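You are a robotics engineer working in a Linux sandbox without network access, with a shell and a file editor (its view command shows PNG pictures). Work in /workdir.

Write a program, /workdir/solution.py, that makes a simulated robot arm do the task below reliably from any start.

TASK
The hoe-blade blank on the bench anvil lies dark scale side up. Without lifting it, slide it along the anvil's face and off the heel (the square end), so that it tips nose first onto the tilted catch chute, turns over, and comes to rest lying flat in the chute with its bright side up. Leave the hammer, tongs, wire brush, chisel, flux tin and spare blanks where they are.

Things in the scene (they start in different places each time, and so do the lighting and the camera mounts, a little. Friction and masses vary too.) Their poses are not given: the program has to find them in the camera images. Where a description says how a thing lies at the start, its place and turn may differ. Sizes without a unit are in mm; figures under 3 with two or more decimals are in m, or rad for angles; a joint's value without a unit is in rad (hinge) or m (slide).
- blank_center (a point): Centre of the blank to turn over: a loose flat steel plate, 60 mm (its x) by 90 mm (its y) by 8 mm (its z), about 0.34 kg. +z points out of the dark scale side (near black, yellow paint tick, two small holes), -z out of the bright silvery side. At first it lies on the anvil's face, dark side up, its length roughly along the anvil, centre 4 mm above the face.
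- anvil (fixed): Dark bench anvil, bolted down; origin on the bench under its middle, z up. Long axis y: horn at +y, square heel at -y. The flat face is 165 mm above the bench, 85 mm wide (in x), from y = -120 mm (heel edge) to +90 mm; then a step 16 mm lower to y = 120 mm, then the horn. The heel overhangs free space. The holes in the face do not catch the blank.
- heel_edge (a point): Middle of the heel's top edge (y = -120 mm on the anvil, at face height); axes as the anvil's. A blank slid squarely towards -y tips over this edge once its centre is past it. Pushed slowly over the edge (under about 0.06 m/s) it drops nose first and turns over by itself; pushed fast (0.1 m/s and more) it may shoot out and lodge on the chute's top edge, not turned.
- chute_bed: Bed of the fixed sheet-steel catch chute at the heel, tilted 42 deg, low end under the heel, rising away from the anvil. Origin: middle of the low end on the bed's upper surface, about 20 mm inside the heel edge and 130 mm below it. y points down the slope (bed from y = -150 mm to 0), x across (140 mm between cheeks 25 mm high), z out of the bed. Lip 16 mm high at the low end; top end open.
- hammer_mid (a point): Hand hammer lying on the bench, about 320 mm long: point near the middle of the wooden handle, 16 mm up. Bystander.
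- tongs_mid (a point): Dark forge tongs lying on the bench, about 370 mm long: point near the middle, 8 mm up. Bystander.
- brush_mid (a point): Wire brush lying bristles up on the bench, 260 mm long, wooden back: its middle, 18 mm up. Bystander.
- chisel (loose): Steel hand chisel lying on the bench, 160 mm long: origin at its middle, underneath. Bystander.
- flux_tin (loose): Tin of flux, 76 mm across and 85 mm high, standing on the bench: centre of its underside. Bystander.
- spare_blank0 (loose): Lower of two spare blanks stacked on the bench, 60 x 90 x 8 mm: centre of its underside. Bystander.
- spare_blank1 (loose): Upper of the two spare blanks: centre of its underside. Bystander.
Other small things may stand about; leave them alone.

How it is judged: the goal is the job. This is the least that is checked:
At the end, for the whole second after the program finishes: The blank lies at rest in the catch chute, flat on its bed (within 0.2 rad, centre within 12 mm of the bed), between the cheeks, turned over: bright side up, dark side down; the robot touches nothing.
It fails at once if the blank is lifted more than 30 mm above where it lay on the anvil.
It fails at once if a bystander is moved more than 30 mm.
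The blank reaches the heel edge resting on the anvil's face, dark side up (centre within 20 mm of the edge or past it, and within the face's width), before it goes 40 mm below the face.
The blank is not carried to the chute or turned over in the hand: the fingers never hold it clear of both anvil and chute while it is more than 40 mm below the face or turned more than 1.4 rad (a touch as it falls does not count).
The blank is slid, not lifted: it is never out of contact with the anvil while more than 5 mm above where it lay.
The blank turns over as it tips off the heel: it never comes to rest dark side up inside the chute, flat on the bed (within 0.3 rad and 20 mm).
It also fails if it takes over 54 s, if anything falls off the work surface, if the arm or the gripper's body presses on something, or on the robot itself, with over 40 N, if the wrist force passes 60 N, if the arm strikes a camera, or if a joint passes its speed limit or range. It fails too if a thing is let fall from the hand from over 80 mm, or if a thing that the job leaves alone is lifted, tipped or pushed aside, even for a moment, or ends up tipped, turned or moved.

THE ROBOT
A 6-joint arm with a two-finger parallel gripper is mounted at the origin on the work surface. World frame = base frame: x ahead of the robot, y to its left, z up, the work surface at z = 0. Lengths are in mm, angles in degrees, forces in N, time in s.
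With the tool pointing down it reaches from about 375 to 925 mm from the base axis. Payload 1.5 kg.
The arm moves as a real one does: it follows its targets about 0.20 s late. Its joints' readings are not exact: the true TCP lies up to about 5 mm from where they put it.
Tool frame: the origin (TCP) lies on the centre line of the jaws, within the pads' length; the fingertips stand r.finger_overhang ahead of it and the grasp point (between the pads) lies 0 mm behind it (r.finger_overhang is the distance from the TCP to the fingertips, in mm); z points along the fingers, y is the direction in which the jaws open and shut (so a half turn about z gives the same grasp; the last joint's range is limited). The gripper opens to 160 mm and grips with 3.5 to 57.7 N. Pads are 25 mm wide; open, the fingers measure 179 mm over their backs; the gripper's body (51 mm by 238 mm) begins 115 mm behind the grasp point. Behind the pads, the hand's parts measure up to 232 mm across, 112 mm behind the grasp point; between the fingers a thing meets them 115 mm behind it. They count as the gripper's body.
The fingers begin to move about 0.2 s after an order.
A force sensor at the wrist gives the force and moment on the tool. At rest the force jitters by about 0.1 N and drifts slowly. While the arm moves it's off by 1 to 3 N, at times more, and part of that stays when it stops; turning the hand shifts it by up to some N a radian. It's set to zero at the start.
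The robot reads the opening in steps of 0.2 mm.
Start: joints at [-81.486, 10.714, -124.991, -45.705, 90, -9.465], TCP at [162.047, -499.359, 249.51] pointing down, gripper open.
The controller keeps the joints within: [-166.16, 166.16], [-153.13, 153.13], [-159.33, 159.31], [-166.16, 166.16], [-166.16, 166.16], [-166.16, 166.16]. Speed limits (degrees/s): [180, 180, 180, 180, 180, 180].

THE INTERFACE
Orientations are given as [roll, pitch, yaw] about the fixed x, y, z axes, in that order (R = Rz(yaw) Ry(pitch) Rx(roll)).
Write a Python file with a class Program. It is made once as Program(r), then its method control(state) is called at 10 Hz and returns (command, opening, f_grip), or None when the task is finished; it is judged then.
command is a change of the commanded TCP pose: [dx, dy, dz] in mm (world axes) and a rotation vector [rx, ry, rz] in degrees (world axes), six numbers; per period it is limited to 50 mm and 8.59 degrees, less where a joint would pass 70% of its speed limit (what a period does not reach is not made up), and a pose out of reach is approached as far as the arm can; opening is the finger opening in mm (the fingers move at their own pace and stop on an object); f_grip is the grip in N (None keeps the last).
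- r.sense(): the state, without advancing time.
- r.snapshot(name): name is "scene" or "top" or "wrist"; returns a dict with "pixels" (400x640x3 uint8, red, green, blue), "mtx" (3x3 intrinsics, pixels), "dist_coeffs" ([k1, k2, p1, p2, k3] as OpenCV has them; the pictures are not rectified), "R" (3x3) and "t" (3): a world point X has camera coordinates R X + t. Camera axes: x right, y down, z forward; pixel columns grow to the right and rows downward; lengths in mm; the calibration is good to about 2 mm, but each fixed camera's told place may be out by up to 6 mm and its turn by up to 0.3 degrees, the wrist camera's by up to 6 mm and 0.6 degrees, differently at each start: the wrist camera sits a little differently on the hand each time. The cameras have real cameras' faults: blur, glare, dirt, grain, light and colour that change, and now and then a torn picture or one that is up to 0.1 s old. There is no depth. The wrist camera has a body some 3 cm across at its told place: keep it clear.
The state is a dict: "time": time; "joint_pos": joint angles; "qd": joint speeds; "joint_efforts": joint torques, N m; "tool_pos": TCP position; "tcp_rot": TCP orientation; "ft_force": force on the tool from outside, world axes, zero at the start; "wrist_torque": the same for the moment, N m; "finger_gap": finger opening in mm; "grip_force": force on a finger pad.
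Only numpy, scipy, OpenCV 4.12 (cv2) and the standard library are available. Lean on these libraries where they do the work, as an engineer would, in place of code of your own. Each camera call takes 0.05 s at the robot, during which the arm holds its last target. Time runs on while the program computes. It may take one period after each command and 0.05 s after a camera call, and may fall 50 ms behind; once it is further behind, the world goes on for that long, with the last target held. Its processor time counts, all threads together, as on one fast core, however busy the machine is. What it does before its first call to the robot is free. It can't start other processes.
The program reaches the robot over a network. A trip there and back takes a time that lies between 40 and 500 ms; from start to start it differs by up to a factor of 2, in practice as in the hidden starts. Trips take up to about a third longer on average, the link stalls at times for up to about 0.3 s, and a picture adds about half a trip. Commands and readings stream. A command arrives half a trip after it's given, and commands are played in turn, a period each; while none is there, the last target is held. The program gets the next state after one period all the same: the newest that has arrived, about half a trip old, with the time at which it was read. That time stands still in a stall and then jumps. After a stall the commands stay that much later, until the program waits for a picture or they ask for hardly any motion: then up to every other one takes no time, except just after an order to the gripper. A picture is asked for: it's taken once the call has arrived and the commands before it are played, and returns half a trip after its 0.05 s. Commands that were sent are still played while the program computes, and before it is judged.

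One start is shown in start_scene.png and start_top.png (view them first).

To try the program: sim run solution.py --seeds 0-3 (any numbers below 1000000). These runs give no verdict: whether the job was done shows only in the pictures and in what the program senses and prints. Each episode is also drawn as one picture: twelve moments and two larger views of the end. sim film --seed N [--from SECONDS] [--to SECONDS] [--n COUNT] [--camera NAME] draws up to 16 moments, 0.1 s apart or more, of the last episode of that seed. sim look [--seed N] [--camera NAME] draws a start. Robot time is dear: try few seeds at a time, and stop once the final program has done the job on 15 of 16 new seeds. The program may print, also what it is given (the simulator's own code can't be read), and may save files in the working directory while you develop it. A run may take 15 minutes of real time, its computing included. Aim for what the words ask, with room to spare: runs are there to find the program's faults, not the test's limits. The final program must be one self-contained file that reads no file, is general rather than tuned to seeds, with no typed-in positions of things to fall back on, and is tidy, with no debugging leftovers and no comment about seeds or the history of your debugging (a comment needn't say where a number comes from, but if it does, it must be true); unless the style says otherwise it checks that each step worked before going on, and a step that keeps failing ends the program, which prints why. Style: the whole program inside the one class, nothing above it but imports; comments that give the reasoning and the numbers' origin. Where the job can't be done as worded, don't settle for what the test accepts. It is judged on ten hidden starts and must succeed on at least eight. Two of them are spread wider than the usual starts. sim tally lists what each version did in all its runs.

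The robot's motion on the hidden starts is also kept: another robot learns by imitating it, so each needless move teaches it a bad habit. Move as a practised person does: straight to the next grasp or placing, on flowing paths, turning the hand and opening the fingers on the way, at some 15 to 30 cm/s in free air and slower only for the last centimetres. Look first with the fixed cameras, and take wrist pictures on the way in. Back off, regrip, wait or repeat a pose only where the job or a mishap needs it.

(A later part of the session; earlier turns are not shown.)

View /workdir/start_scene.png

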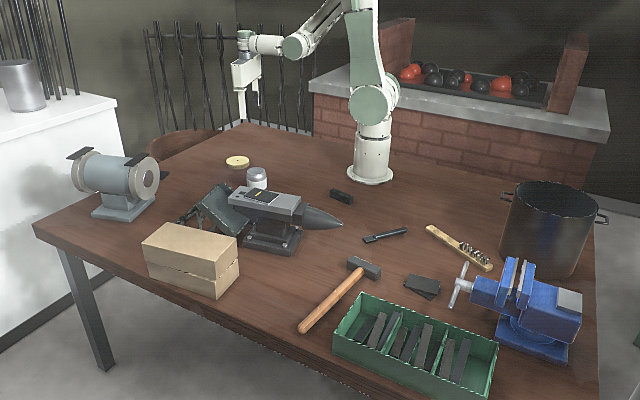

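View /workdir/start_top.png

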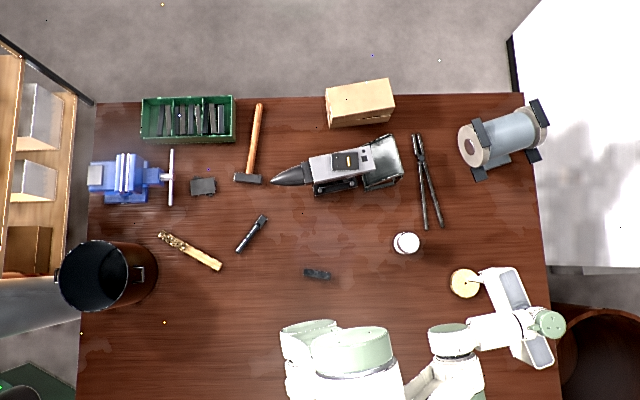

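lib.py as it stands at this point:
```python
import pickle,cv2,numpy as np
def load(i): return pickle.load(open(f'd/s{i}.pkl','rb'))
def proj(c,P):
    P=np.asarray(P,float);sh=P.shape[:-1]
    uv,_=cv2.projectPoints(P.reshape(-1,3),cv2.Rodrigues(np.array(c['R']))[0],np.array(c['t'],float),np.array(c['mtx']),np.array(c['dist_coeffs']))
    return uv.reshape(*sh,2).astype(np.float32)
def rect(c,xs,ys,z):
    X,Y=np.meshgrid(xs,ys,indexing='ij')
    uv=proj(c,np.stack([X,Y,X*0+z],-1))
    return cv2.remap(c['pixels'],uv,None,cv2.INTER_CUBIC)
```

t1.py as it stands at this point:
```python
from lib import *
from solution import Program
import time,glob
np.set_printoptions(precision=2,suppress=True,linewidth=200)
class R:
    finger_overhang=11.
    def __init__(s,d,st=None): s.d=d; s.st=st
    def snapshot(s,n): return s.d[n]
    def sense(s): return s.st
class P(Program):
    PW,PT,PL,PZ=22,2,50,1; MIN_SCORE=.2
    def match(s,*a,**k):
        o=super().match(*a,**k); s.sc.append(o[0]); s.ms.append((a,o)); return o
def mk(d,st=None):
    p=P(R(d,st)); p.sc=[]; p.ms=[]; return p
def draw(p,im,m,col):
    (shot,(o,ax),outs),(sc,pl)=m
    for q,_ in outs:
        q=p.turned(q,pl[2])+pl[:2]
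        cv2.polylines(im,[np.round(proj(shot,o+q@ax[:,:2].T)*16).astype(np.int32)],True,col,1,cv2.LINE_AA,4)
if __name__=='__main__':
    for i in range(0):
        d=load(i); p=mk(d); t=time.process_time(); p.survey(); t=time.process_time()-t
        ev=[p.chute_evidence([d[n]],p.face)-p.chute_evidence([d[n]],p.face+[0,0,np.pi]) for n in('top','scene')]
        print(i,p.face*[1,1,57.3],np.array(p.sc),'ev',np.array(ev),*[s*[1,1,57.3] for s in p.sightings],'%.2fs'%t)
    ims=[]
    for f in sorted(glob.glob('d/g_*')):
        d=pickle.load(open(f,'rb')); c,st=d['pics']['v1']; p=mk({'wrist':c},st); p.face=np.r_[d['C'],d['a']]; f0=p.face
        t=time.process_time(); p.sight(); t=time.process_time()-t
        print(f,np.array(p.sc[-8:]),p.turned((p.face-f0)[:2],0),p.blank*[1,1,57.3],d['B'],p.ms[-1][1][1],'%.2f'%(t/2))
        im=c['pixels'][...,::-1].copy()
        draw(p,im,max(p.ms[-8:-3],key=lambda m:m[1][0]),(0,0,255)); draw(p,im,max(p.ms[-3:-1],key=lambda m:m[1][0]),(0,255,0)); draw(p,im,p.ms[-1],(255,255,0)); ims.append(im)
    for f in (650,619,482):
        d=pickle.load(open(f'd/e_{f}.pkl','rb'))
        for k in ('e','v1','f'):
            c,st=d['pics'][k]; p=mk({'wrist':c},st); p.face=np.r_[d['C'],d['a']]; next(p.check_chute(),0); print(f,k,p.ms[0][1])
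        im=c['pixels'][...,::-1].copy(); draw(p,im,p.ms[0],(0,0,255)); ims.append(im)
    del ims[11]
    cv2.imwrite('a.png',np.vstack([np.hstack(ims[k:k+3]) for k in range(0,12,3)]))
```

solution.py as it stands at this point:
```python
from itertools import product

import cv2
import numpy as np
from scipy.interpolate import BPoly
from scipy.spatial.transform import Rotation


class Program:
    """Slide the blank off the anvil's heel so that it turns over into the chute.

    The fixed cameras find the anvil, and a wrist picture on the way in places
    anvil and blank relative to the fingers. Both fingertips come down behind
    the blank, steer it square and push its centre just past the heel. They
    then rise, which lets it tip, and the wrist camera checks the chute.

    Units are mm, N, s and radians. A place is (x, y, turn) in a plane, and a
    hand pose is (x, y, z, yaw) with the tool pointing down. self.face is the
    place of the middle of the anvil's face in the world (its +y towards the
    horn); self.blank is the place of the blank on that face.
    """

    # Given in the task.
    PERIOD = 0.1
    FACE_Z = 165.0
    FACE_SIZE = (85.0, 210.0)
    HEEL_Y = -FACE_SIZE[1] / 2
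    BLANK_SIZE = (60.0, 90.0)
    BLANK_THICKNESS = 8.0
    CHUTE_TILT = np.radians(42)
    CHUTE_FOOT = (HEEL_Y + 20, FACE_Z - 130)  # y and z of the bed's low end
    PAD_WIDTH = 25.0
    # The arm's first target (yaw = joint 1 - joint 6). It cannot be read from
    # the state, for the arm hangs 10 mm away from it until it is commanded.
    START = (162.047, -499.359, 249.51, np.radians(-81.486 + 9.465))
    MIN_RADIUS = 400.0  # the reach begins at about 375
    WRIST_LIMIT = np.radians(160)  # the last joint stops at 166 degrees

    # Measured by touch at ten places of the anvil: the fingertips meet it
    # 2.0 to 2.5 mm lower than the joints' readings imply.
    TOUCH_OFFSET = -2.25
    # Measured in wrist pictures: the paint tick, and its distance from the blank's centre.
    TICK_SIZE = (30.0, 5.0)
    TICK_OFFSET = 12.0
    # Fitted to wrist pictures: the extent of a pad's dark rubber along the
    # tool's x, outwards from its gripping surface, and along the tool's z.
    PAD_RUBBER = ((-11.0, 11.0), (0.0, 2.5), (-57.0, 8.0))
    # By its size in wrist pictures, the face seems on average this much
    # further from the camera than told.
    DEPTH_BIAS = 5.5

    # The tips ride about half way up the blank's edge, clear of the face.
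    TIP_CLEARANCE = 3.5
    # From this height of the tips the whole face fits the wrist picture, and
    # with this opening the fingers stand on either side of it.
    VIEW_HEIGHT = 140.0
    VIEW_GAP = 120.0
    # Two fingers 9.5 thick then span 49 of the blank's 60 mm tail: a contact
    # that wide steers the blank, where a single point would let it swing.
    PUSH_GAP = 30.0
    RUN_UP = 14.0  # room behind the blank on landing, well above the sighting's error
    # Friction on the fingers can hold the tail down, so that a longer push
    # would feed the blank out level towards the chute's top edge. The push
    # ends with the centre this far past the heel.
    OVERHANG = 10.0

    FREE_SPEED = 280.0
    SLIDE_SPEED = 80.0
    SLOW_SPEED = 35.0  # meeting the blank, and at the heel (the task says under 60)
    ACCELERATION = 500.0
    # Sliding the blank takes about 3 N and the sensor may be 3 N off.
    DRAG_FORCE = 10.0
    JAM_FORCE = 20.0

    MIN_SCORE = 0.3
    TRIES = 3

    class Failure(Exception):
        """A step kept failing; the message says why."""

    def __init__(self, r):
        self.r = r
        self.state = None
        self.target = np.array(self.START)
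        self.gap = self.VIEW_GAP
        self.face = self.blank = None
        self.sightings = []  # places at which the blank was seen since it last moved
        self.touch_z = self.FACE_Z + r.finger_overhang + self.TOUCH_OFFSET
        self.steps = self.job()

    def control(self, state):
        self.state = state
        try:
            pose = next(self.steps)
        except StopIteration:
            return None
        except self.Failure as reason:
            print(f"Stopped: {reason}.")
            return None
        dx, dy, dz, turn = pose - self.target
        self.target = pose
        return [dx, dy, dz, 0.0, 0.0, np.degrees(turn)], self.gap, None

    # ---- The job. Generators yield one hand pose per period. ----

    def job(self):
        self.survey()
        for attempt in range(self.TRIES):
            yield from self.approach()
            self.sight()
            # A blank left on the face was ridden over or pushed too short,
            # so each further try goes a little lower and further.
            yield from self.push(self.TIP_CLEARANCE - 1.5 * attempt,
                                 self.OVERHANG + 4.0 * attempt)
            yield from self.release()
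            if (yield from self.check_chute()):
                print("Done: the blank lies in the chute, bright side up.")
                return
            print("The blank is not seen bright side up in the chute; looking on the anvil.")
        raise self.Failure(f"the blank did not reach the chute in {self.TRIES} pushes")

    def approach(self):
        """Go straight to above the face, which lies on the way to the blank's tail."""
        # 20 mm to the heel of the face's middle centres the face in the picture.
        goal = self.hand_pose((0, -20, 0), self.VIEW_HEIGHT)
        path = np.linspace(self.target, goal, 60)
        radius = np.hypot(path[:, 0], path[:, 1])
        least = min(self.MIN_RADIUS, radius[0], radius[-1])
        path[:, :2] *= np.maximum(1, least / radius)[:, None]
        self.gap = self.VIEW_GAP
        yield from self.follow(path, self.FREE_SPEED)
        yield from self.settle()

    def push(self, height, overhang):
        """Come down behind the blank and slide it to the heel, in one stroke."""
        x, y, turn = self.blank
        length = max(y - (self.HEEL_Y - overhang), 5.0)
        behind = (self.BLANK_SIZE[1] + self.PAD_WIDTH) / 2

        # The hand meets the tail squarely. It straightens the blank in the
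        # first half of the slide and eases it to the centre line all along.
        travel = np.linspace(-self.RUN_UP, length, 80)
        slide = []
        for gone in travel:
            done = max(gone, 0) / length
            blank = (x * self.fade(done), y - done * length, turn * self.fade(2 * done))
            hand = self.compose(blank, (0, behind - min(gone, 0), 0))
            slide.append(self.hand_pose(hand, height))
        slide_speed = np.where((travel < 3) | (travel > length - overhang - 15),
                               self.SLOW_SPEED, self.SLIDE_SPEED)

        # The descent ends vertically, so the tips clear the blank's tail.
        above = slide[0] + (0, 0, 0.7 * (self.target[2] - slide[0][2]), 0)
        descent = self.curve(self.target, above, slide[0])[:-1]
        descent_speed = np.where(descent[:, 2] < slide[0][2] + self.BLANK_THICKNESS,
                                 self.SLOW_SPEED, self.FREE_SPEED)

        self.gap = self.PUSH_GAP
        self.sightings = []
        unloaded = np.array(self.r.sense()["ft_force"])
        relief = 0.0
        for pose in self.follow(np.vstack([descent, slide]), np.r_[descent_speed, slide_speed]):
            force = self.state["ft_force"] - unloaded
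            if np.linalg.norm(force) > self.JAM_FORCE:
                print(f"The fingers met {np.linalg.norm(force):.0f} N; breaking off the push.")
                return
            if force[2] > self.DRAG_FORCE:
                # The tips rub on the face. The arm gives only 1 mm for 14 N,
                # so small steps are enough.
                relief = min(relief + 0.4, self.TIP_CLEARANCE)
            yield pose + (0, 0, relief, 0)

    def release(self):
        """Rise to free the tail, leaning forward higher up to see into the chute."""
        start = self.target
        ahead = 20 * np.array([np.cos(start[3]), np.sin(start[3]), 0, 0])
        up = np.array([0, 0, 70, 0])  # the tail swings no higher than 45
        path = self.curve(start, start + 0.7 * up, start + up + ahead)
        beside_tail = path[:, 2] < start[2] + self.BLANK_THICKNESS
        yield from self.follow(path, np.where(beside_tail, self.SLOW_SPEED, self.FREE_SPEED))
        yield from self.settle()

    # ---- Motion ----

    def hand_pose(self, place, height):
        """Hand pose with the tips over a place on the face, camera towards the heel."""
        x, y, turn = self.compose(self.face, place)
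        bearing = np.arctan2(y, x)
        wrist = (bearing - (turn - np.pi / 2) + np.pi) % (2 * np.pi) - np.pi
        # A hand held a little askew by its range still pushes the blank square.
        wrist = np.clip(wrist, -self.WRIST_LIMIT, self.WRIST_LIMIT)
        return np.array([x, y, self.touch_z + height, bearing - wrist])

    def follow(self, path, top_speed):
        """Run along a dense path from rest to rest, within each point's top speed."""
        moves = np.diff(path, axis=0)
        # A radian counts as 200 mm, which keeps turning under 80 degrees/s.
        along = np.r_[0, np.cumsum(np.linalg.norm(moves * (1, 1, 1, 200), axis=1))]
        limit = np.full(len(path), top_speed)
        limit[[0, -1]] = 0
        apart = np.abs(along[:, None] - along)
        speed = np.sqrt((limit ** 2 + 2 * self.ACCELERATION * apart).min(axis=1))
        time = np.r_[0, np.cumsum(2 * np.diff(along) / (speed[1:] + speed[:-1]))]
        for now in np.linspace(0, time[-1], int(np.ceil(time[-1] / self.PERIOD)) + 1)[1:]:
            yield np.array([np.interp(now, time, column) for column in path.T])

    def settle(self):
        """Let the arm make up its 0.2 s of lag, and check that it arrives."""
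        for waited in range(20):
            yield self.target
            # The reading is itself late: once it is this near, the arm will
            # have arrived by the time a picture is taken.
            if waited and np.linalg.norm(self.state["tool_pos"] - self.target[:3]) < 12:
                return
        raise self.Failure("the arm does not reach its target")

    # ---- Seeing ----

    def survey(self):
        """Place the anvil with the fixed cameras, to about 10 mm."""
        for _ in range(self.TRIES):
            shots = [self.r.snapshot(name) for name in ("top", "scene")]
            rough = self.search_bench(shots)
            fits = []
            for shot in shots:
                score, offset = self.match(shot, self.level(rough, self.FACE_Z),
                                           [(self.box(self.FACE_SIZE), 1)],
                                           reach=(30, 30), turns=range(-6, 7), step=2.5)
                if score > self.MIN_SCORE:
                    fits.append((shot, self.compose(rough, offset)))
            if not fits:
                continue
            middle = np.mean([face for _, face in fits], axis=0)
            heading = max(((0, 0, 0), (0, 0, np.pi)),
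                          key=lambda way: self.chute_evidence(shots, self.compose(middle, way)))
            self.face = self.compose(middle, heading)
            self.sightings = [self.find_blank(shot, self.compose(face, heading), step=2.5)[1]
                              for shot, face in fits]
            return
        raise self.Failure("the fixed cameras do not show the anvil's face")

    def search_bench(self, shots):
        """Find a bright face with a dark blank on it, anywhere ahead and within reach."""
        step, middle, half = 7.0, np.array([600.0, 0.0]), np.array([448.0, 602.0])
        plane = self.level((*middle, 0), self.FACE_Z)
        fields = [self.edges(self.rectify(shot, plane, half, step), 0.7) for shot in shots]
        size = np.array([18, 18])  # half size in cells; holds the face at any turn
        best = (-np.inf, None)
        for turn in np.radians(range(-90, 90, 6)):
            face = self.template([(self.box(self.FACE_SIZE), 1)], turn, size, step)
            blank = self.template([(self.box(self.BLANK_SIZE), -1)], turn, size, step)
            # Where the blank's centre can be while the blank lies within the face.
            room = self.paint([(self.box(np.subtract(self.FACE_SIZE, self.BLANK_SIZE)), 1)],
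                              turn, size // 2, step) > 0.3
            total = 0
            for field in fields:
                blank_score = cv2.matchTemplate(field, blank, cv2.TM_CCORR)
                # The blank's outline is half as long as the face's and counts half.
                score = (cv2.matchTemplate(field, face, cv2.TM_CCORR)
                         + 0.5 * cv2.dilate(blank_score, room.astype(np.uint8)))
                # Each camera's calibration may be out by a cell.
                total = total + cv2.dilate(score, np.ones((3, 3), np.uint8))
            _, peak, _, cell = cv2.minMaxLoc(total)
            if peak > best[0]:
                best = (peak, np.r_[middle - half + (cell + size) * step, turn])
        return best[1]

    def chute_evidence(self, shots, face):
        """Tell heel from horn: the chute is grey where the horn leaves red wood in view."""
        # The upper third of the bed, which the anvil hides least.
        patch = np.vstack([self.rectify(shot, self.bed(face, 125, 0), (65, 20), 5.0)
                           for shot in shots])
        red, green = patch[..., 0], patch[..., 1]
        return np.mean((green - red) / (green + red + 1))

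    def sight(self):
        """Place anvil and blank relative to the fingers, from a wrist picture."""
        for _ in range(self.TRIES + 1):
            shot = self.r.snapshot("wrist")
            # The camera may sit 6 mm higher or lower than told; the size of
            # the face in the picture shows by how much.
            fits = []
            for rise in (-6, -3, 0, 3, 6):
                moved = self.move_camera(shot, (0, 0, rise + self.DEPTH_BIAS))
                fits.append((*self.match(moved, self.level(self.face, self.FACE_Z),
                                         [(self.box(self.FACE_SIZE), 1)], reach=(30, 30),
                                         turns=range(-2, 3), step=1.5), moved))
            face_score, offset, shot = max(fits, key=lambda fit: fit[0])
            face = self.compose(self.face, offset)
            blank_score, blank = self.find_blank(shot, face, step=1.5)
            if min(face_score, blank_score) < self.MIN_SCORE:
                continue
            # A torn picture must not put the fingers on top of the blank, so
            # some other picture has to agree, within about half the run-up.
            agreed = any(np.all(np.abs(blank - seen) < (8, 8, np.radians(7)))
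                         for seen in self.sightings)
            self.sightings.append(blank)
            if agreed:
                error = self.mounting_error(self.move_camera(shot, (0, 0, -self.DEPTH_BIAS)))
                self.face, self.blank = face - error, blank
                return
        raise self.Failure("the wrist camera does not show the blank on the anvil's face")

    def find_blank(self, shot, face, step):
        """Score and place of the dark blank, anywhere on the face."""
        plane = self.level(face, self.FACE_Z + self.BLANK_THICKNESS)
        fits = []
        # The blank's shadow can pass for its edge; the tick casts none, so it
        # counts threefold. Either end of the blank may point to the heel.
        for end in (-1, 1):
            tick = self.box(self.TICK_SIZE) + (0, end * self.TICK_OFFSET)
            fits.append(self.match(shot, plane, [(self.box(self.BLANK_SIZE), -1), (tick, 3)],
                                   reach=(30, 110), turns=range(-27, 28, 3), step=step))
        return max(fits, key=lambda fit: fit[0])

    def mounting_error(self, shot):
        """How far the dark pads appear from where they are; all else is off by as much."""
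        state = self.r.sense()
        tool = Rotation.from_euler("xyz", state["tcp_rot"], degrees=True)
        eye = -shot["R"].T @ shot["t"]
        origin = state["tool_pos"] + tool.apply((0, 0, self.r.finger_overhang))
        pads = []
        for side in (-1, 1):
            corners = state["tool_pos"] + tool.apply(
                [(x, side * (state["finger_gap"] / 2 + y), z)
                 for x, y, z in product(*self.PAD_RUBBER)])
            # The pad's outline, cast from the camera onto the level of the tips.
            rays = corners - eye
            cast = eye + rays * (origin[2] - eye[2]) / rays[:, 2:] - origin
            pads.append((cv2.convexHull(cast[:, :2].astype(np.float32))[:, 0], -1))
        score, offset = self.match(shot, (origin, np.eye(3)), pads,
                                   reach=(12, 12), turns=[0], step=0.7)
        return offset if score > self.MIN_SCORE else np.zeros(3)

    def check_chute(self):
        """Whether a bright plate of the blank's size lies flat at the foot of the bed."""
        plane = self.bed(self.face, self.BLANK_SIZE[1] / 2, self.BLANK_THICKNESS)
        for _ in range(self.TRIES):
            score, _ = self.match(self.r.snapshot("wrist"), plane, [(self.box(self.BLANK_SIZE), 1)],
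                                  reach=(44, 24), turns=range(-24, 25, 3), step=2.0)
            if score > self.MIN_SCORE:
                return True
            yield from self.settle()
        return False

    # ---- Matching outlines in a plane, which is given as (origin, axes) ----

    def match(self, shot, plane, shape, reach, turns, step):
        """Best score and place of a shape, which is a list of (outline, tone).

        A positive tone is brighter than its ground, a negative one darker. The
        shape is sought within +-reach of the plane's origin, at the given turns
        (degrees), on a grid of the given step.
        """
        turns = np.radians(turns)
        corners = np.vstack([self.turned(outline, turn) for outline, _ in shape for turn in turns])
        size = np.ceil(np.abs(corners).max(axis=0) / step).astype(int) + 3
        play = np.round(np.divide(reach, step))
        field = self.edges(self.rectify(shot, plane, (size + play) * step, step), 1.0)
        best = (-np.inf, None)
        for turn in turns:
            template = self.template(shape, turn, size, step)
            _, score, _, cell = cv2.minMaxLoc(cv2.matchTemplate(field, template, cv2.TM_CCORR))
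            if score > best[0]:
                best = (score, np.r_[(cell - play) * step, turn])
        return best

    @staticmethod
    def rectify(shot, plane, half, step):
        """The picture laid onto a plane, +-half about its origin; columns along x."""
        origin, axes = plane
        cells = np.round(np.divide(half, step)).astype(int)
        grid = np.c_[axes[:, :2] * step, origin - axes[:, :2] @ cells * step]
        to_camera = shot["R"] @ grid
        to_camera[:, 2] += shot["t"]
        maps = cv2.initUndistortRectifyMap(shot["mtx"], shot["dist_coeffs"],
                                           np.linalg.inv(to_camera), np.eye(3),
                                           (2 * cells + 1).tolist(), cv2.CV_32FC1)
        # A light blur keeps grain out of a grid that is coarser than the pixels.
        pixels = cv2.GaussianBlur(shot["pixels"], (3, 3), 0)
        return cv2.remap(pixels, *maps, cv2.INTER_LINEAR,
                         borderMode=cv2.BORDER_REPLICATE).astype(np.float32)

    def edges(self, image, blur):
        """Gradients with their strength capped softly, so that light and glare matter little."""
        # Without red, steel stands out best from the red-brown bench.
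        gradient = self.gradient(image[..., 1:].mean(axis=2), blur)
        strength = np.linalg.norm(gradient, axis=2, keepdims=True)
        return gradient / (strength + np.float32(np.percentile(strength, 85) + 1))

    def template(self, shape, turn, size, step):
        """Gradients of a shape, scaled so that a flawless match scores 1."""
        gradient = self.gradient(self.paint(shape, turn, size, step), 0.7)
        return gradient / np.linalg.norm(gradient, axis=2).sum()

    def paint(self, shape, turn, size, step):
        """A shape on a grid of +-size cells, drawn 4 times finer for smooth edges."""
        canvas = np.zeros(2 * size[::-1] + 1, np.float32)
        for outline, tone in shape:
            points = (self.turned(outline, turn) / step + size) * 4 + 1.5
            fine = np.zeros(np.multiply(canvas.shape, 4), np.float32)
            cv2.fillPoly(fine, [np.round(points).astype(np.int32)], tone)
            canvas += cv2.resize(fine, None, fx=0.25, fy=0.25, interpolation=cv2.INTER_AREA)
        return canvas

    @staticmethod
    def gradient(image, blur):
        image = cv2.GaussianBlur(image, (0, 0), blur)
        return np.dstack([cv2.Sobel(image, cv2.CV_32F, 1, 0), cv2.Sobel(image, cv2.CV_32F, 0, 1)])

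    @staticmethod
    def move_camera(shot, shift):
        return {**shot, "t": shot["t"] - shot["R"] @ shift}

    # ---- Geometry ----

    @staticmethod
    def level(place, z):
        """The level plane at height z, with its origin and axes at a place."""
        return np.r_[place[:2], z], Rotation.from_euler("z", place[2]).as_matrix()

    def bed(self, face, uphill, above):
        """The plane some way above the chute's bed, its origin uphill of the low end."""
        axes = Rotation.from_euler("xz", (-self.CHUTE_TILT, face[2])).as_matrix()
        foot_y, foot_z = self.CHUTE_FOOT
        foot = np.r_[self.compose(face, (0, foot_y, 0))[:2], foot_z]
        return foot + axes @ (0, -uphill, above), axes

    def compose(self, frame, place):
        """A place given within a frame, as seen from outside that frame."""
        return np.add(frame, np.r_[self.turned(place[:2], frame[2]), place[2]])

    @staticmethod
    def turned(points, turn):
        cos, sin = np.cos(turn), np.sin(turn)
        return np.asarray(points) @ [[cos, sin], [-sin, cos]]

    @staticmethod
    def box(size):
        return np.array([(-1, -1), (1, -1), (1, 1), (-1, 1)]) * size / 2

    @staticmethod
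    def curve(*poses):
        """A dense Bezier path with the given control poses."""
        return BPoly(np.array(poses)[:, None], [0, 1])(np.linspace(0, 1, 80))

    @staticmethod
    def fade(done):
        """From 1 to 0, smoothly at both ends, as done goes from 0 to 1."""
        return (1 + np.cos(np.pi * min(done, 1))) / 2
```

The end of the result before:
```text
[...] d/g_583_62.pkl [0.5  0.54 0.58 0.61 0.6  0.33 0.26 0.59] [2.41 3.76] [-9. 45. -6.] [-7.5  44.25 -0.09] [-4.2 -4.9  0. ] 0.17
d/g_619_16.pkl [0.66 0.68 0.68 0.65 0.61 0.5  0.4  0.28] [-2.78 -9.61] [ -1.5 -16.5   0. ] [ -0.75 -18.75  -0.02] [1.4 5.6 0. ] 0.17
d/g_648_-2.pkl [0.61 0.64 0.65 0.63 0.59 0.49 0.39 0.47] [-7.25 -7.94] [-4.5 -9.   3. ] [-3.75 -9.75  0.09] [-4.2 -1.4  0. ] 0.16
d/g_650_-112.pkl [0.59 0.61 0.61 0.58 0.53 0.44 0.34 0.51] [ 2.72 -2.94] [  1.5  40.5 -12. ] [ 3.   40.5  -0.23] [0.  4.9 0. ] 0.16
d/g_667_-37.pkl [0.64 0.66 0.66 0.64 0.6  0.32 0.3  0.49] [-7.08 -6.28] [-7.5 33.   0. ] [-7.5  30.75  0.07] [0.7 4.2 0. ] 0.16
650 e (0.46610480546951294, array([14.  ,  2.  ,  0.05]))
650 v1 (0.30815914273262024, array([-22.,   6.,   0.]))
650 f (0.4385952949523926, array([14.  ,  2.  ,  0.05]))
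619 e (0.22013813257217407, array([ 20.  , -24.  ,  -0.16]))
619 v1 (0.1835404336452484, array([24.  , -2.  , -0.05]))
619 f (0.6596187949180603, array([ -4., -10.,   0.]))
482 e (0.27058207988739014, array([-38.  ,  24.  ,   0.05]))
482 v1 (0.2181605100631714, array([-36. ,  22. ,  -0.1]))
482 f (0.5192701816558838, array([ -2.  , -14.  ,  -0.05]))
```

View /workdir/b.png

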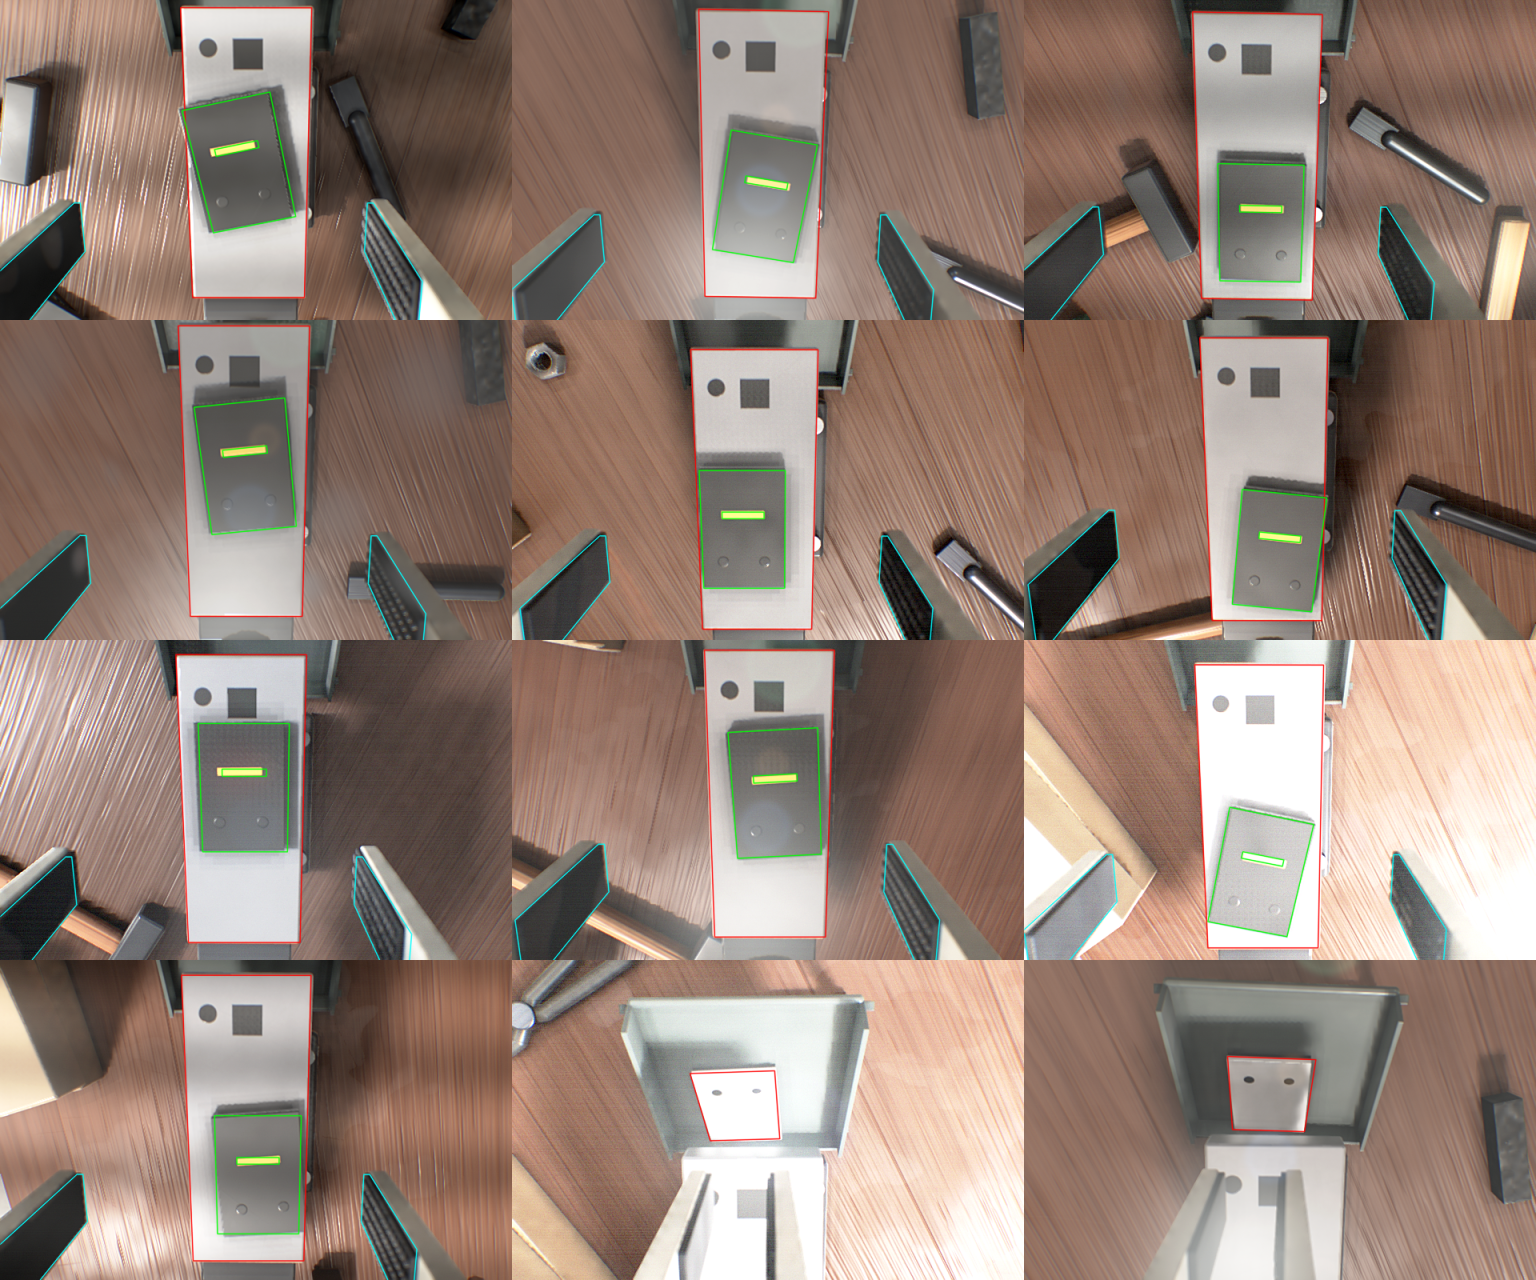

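```bash
cd /workdir; python3 - <<'E'
s=open('solution.py').read()
def rep(a,b):
    global s
    assert s.count(a)==1,(s.count(a),a); s=s.replace(a,b)
rep('''                score, offset = self.match(shot, self.level(rough, self.FACE_Z),
                                           [(self.box(self.FACE_SIZE), 1)],
                                           reach=(30, 30), turns=range(-6, 7), step=2.5)
                if score > self.MIN_SCORE:
                    fits.append((shot, self.compose(rough, offset)))
''','''                score, face = self.find_face(shot, rough, turns=range(-6, 7), step=2.5)
                if score > self.MIN_SCORE:
                    fits.append((shot, face))
''')
rep('''                fits.append((*self.match(moved, self.level(self.face, self.FACE_Z),
                                         [(self.box(self.FACE_SIZE), 1)], reach=(30, 30),
                                         turns=range(-2, 3), step=1.5), moved))
            face_score, offset, shot = max(fits, key=lambda fit: fit[0])
            face = self.compose(self.face, offset)
''','''                score, face = self.find_face(moved, self.face, turns=range(-2, 3), step=1.5)
                fits.append((score, face, moved))
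            face_score, face, shot = max(fits, key=lambda fit: fit[0])
''')
rep('''    def find_blank(''','''    def find_face(self, shot, near, turns, step):
        """Score and place of the anvil's bright face, close to a place."""
        score, offset = self.match(shot, self.level(near, self.FACE_Z),
                                   [(self.box(self.FACE_SIZE), 1)],
                                   (30, 30), turns, step, self.GREEN_BLUE)
        return score, self.compose(near, offset)

    def find_blank(''')
rep("plane, shape, reach, turns, step):","plane, shape, reach, turns, step, colours=RED_GREEN):")
rep("(size + play) * step, step), 1.0)","(size + play) * step, step), colours, 1.0)")
rep("        fields = [self.edges(self.rectify(shot, plane, half, step), 0.7) for shot in shots]","        fields = [self.edges(self.rectify(shot, plane, half, step), self.GREEN_BLUE, 0.7)\n                  for shot in shots]")
rep("def edges(self, image, blur)","def edges(self, image, colours, blur)")
rep('''        # Without red, steel stands out best from the red-brown bench.
''','')
rep("image[..., 1:]","image[..., colours]")
rep('''    MIN_SCORE = 0.3
''','''    # Bright steel stands out from the red-brown bench best without the red
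    # channel; the yellow tick and the black pads do so without the blue.
    GREEN_BLUE = slice(1, 3)
    RED_GREEN = slice(0, 2)
    MIN_SCORE = 0.3  # true matches mostly score 0.4 to 0.7
''')
a=s.index("    def check_chute"); b=s.index("    # ---- Matching")
s=s[:a]+'''    def check_chute(self):
        """Whether a bright plate with no tick on it lies flat at the foot of the bed."""
        origin, axes = self.bed(self.face, self.BLANK_SIZE[1] / 2, self.BLANK_THICKNESS)
        for _ in range(self.TRIES):
            yield from self.settle()
            shot = self.r.snapshot("wrist")
            score, (x, y, _) = self.match(shot, (origin, axes), [(self.box(self.BLANK_SIZE), 1)],
                                          reach=(44, 24), turns=range(-24, 25, 3), step=2.0)
            middle = self.rectify(shot, (origin + axes @ (x, y, 0), axes), (20, 24), 2.0)
            # The tick would fill 7% of this patch and be about 100 levels yellower.
            yellow = middle[..., 1] - middle[..., 2]
            if score > self.MIN_SCORE and np.percentile(yellow, 97) - np.median(yellow) < 40:
                return True
        return False

'''+s[b:]
rep('''self.FREE_SPEED))
        yield from self.settle()
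''','''self.FREE_SPEED))
''')
open('solution.py','w').write(s)
s=open('t1.py').read(); rep("next(p.check_chute(),0)","p.state={'tool_pos':p.target[:3]}; list(p.check_chute())"); rep("range(0)","range(20)"); open('t1.py','w').write(s)
E
python3 t1.py
cat > mk.sh <<'E'
# usage: mk.sh TAG 'extra class body' -> dev.py (solution plus logging)
(sed 's/^class Program:/class Base:/' solution.py; cat <<X

import pickle
class Program(Base):
    class Rec:
        def __init__(s,r): s.r=r; s.finger_overhang=r.finger_overhang; s.pics=[]; s.sense=r.sense
        def snapshot(s,n):
            c=s.r.snapshot(n); s.pics.append((n,c,s.r.sense())); return c
    def __init__(s,r): super().__init__(s.Rec(r)); s.log=[]; s.sc=[]
    def match(s,*a,**k):
        o=super().match(*a,**k); s.sc.append(o); return o
    def sight(s):
        f=s.face; super().sight(); np.set_printoptions(precision=2,suppress=True,linewidth=200)
        print('face',s.face*[1,1,57.3],'d',(s.face-f)*[1,1,57.3],'blank',s.blank*[1,1,57.3],'pad',s.sc[-1][1][:2],'off',s.r.sense()['tool_pos']-s.target[:3])
    def control(s,st):
        o=super().control(st); s.log.append((st,s.target))
        if o is None:
            f='d/$1_%d_%d.pkl'%tuple(s.face[:2]); print(f,len(s.r.pics),'pics',np.array([c[0] for c in s.sc]),s.sc[-1][1])
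            pickle.dump(dict(log=s.log,pics=s.r.pics,face=s.face,blank=s.blank),open(f,'wb'))
        return o
$2
X
) > dev.py
E
bash mk.sh a ''; sim run dev.py --seeds 0,4,5,16
```

```text
0 [ 649.96 -112.34  -28.  ] [0.55 0.46 0.44 0.33 0.47 0.31] ev [0.14 0.05] [  2.5  40.  -12. ] [  2.5  37.5 -12. ] 0.38s
1 [620.49  15.14  26.  ] [0.5  0.34 0.41 0.29 0.5  0.33] ev [0.09 0.05] [ -2.5 -17.5   0. ] [ -2.5 -17.5   0. ] 0.37s
2 [481.63 -29.65 -23.  ] [0.57 0.45 0.5  0.35 0.46 0.32] ev [0.16 0.06] [-2.5 22.5 -9. ] [ 0. 20. -9.] 0.37s
3 [ 499.84 -138.23    4.5 ] [0.53 0.44 0.48 0.39 0.5  0.36] ev [0.14 0.06] [  2.5 -15.    0. ] [  7.5 -15.    0. ] 0.38s
4 [ 645.43 -106.53  -23.5 ] [0.55 0.4  0.32 0.51 0.35 0.51] ev [0.16 0.05] [ 0. 40.  0.] [ 2.5 37.5 -3. ] 0.42s
5 [583.    62.82 -12.5 ] [0.51 0.41 0.29 0.18 0.45 0.28] ev [0.08 0.04] [-7.5 45.  -3. ] [-5.  42.5 -6. ] 0.39s
6 [491.27  35.2   -7.  ] [0.53 0.46 0.42 0.29 0.44 0.3 ] ev [0.14 0.03] [  7.5 -12.5   9. ] [  7.5 -15.    9. ] 0.41s
7 [457.76  96.45 -15.5 ] [0.55 0.45 0.42 0.3  0.49 0.3 ] ev [0.14 0.03] [ 7.5 10.  -9. ] [ 7.5  7.5 -6. ] 0.39s
8 [525.02  47.91  16.5 ] [0.55 0.46 0.44 0.3  0.44 0.28] ev [0.16 0.06] [-5.  12.5 -3. ] [-2.5  7.5 -6. ] 0.37s
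9 [647.97  -1.12  15.  ] [0.47 0.45 0.38 0.27 0.46 0.32] ev [0.06 0.07] [ -5. -10.   3.] [ -2.5 -10.    3. ] 0.40s
10 [529.87 -99.24  -3.5 ] [0.56 0.46 0.51 0.36 0.46 0.3 ] ev [0.15 0.06] [ 0. 20.  0.] [ 5.  17.5  0. ] 0.39s
11 [543.37 -38.46 -27.5 ] [0.32 0.49 0.43 0.3  0.48 0.32] ev [0.02 0.06] [ 5. 20.  3.] [10.  17.5  0. ] 0.41s
12 [445.48 170.45  13.  ] [0.54 0.36 0.48 0.32 0.52 0.35] ev [0.16 0.06] [ 2.5 -2.5 12. ] [ 7.5 -2.5 12. ] 0.41s
13 [575.04  57.3  -14.5 ] [0.51 0.53 0.45 0.31 0.52 0.34] ev [0.11 0.04] [ 7.5 42.5  9. ] [10.  42.5  6. ] 0.38s
14 [544.06  14.91  21.5 ] [0.54 0.4  0.45 0.3  0.51 0.31] ev [0.11 0.05] [ 0.  17.5 -9. ] [  2.5  15.  -12. ] 0.37s
15 [528.33  25.19  -8.5 ] [0.55 0.5  0.44 0.3  0.54 0.36] ev [0.15 0.06] [ 2.5 35.  -3. ] [10.  32.5 -6. ] 0.38s
16 [667.25 -37.22  -9.  ] [0.55 0.42 0.37 0.24 0.53 0.33] ev [0.13 0.04] [-7.5 32.5  3. ] [-10.  30.   6.] 0.38s
17 [ 511.42 -100.94   -7.5 ] [0.56 0.47 0.43 0.31 0.42 0.29] ev [0.15 0.05] [  5. -20.   3.] [ 10. -25.   0.] 0.41s
18 [500.86  -6.49 -24.  ] [0.52 0.51 0.41 0.3  0.49 0.33] ev [0.04 0.05] [  0.  -12.5   6. ] [  5.  -12.5   6. ] 0.37s
19 [486.22 177.16 -25.  ] [0.57 0.4  0.45 0.32 0.47 0.32] ev [0.11 0.05] [-2.5 40.  -3. ] [ 0.  37.5  0. ] 0.41s
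d/g_445_171.pkl [0.64 0.65 0.62 0.59 0.52 0.53 0.4  0.45] [-4.2  -5.84] [ 4.5 -1.5 12. ] [ 6.75 -2.25  0.17] [ 0.  -2.8  0. ] 0.17
seed 0: ran (12.14 s, 0.5 s of it while the program computed)
  peaks (forces smoothed over 0.04 s; joint_speed as a share of its limit): {'wrist_N': 4.01, 'joint_speed': 0.28}
  printed:
    face [ 652.06 -115.91  -28.  ] d [ 2.1  -3.58  0.  ] blank [  3.   40.5 -12. ] pad [-1.4  4.9] off [-0.26 -0.24 -0.05]
    Done: the blank lies in the chute, bright side up.
    d/a_652_-115.pkl 4 pics [0.55 0.46 0.44 0.33 0.47 0.31 0.6  0.62 0.61 0.58 0.53 0.49 0.38 0.57 0.43] [-6.  4.  0.]
seed 4: ran (11.23 s, 0.52 s of it while the program computed)
  peaks (forces smoothed over 0.04 s; joint_speed as a share of its limit): {'wrist_N': 4.1, 'joint_speed': 0.28}
  printed:
    face [ 653.63 -106.84  -23.5 ] d [ 8.2  -0.32  0.  ] blank [ 1.5 40.5 -3. ] pad [-2.1 -0.7] off [-1.43 -0.73 -0.61]
    Done: the blank lies in the chute, bright side up.
    d/a_653_-106.pkl 4 pics [0.55 0.4  0.32 0.51 0.35 0.51 0.49 0.52 0.58 0.62 0.64 0.45 0.54 0.62 0.45] [ -4. -12.   0.]
seed 5: ran (12.19 s, 0.48 s of it while the program computed)
  peaks (forces smoothed over 0.04 s; joint_speed as a share of its limit): {'wrist_N': 4.26, 'joint_speed': 0.27}
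  printed:
    face [584.33  66.14 -12.5 ] d [1.32 3.32 0.  ] blank [-9.  46.5 -6. ] pad [-4.9 -5.6] off [-0.23 -0.3  -0.03]
    Done: the blank lies in the chute, bright side up.
    d/a_584_66.pkl 4 pics [0.51 0.41 0.29 0.18 0.45 0.28 0.5  0.55 0.58 0.61 0.6  0.37 0.31 0.62 0.38] [ -2. -18.   0.]
seed 16: ran (11.87 s, 0.47 s of it while the program computed)
  peaks (forces smoothed over 0.04 s; joint_speed as a share of its limit): {'wrist_N': 2.15, 'joint_speed': 0.24}
  printed:
    face [660.86 -42.75  -9.  ] d [-6.4  -5.52  0.  ] blank [-7.5 33.   0. ] pad [0.  3.5] off [-0.28 -0.27 -0.03]
    Done: the blank lies in the chute, bright side up.
    d/a_660_-42.pkl 4 pics [0.55 0.42 0.37 0.24 0.53 0.33 0.63 0.65 0.65 0.64 0.6  0.36 0.32 0.53 0.46] [-6. -4.  0.]
seed 0 drawn, picture: /workdir/pics/film_37_0.png
seed 4 drawn, picture: /workdir/pics/film_37_4.png
seed 5 drawn, picture: /workdir/pics/film_37_5.png
seed 16 drawn, picture: /workdir/pics/film_37_16.png
4 run
Traceback (most recent call last):
  File "/workdir/t1.py", line 32, in <module>
    draw(p,im,max(p.ms[-8:-3],key=lambda m:m[1][0]),(0,0,255)); draw(p,im,max(p.ms[-3:-1],key=lambda m:m[1][0]),(0,255,0)); draw(p,im,p.ms[-1],(255,255,0)); ims.append(im)
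    ~~~~^^^^^^^^^^^^^^^^^^^^^^^^^^^^^^^^^^^^^^^^^^^^^^^^^^^^^^
  File "/workdir/t1.py", line 17, in draw
    (shot,(o,ax),outs),(sc,pl)=m
    ^^^^^^^^^^^^^^^^^^
ValueError: too many values to unpack (expected 3)
```

```bash
cd /workdir; cat > show.py <<'E'
from lib import *
import glob,sys,os
fs=sorted(glob.glob(f'd/{sys.argv[1]}_*'),key=os.path.getmtime); ims=[]
for f in fs:
    d=pickle.load(open(f,'rb')); w=[c for n,c,_ in d['pics'] if n=='wrist']
    for c in (w if len(sys.argv)>2 else [w[0],w[-1]]):
        im=cv2.resize(c['pixels'][...,::-1],(400,250),interpolation=cv2.INTER_AREA); cv2.putText(im,f[2:-4],(4,16),0,.5,(255,0,0),1); ims.append(im)
ims+=[ims[0]*0]*(-len(ims)%4)
cv2.imwrite('b.png',np.vstack([np.hstack(ims[k:k+4]) for k in range(0,len(ims),4)]))
E
python3 show.py a; sim film --seed 0 --from 8.6 --to 11.6 --n 16 --camera wrist
python3 - <<'E'
import pickle,numpy as np
np.set_printoptions(precision=1,suppress=True,linewidth=200)
L=pickle.load(open('/workdir/d/a_652_-115.pkl','rb'))['log']
for (a,_),(b,t) in list(zip(L,L[1:]))[::2]: print('%.2f'%b['time'],b['tool_pos'],'v %.0f'%(np.linalg.norm(b['tool_pos']-a['tool_pos'])/max(b['time']-a['time'],1e-3)),b['tcp_rot'],b['ft_force'],round(b['finger_gap']))
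E
```

View /workdir/b.png

```text
picture: /workdir/pics/part_0_0.png
1.06 [ 161.1 -493.2  241.9] v 0 [-179.8    1.1  -72. ] [-0.2  0.1 -0.5] 160
1.26 [ 161.1 -493.2  241.9] v 0 [-179.8    1.1  -72. ] [ 0.1  0.  -0.3] 160
1.46 [ 165.5 -493.1  246.3] v 48 [-179.9    0.6  -72.6] [-0.5 -0.3 -0.8] 149
1.66 [ 180.5 -485.2  251.7] v 112 [180.    0.  -73.9] [-0.1 -0.2 -0.1] 121
1.86 [ 208.8 -463.6  255.5] v 199 [180.    0.  -76.6] [ 0.5 -1.  -0.7] 120
2.06 [ 247.2 -434.4  260.9] v 251 [180.   -0.  -80.2] [ 0.9 -0.1 -0.4] 120
2.26 [ 288.  -402.8  266.4] v 260 [-180.    -0.   -84.1] [ 1.7 -0.1  0.4] 120
2.46 [ 328.6 -370.5  271.2] v 260 [180.    0.1 -88. ] [ 1.8 -0.4 -0.7] 120
2.66 [ 369.8 -338.8  277.4] v 262 [-180.   -0.  -92.] [ 2.4 -0.6 -0.1] 120
2.86 [ 410.7 -307.   282.8] v 261 [180.    0.  -95.9] [ 2.5 -1.2 -0.1] 120
3.06 [ 451.7 -275.2  288.1] v 261 [180.    0.  -99.9] [ 3.3 -1.3  0.3] 120
3.26 [ 492.8 -243.5  293.4] v 261 [ 179.9    0.  -103.8] [ 3.9 -1.3 -0.2] 120
3.46 [ 533.9 -211.7  298.6] v 261 [ 179.9    0.  -107.8] [ 3.8 -1.6 -0. ] 120
3.66 [ 574.5 -180.2  303.7] v 255 [ 179.8    0.  -111.7] [ 4.  -2.5 -0.8] 120
3.85 [ 607.3 -154.4  307.6] v 203 [ 179.8    0.  -114.7] [ 5.2 -2.4 -0.1] 120
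4.06 [ 628.8 -137.2  310.1] v 105 [ 179.8   -0.  -116.8] [ 5.  -2.4  0. ] 120
4.78 [ 640.4 -130.1  313.7] v 12 [ 180.   -0. -118.] [ 4.3 -3.1 -0.4] 120
4.97 [ 640.5 -130.   313.7] v 1 [ 180.   -0. -118.] [ 4.3 -3.2 -0.7] 120
5.17 [ 642.8 -126.8  312.3] v 34 [ 179.9   -0.  -118.5] [ 3.8 -4.3 -0.5] 110
5.37 [ 653.7 -113.3  306.3] v 116 [-180.    -0.  -120.1] [ 4.4 -3.6  0.2] 71
5.58 [675.  -86.5 290. ] v 206 [-179.9    0.  -123.1] [ 4.5 -3.6  0.6] 33
5.78 [698.6 -55.7 259.5] v 255 [-180.     0.  -126.5] [ 5.7 -4.1  0.4] 30
5.97 [712.9 -35.  221.4] v 213 [ 179.8   -0.1 -128.7] [ 5.7 -3.8 -0.5] 30
6.17 [718.2 -28.1 194.5] v 121 [ 179.8   -0.1 -129.6] [ 5.1 -4.  -0.5] 30
6.37 [719.9 -27.4 184.3] v 39 [-180.     0.  -129.9] [ 5.3 -4.3 -0.2] 30
6.58 [718.  -27.8 178.8] v 24 [-180.     0.  -129.9] [ 5.  -3.7 -0.5] 30
6.78 [713.8 -33.3 177. ] v 37 [ 180.   -0. -130.] [ 5.1 -4.3 -0.5] 30
6.97 [709.7 -39.2 177.5] v 37 [ 179.9    0.2 -129.8] [ 6.4 -1.7 -0.5] 30
7.17 [702.3 -50.2 177.5] v 72 [ 180.     0.1 -128.5] [ 6.  -1.9 -0.3] 30
7.38 [694.1 -60.5 177.5] v 64 [-180.     0.1 -126.2] [ 6.6 -1.9 -0.3] 30
7.58 [685.8 -69.6 177.6] v 61 [-180.     0.1 -123.4] [ 6.2 -1.5 -0.8] 30
7.78 [677.4 -79.  177.6] v 64 [-180.     0.  -120.8] [ 5.7 -1.2 -0.6] 30
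7.97 [669.3 -89.6 177.6] v 71 [-180.     0.  -118.9] [ 5.4 -1.2 -0.3] 30
8.17 [ 661.2 -102.5  177.6] v 78 [-180.     0.  -118.2] [ 5.1 -1.   0.1] 30
8.38 [ 653.1 -116.6  177.6] v 78 [-180.    0. -118.] [ 5.6 -1.1  0.1] 30
8.57 [ 645.3 -130.3  177.6] v 79 [-180.    0. -118.] [ 5.9 -0.8  0.4] 30
8.78 [ 638.5 -142.6  177.6] v 65 [-180.    0. -118.] [ 6.7 -0.8  1.1] 30
8.97 [ 634.4 -149.8  177.6] v 37 [-180.    0. -118.] [ 6.1 -0.8  1.8] 30
9.18 [ 631.  -156.1  177.5] v 36 [-180.    0. -118.] [6.2 0.  2.2] 30
9.38 [ 627.6 -162.2  177.4] v 34 [-180.    0. -118.] [6.4 0.1 2. ] 30
9.57 [ 625.3 -166.2  177.8] v 19 [ 180.    -0.1 -118. ] [ 5.8 -0.7  0.8] 30
9.78 [ 623.9 -167.2  182.1] v 26 [ 179.9   -0.2 -118. ] [ 5.  -2.4  0.4] 30
9.97 [ 623.3 -167.8  193.5] v 77 [ 179.8   -0.1 -118. ] [ 4.  -2.5 -1. ] 30
10.18 [ 622.4 -172.2  218.7] v 141 [-180.    -0.1 -118. ] [ 4.6 -2.4 -0.3] 30
10.38 [ 618.9 -180.   239.7] v 97 [-179.8   -0.  -118. ] [ 4.6 -3.1  0.2] 30
```

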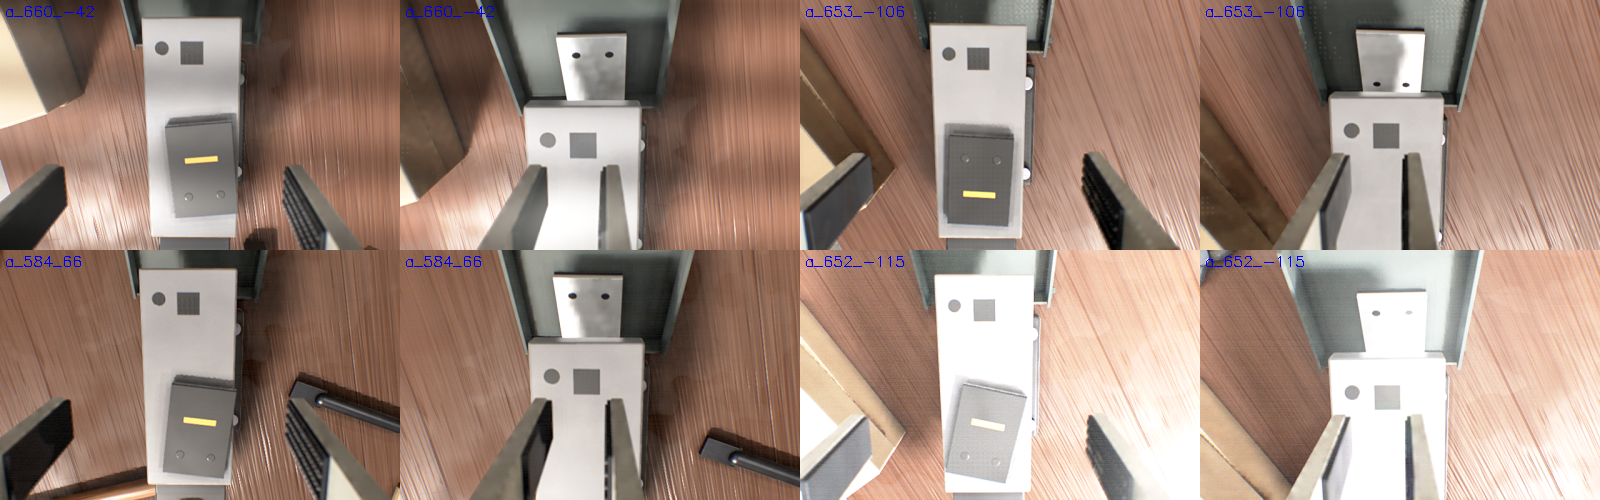

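View /workdir/pics/part_0_0.png

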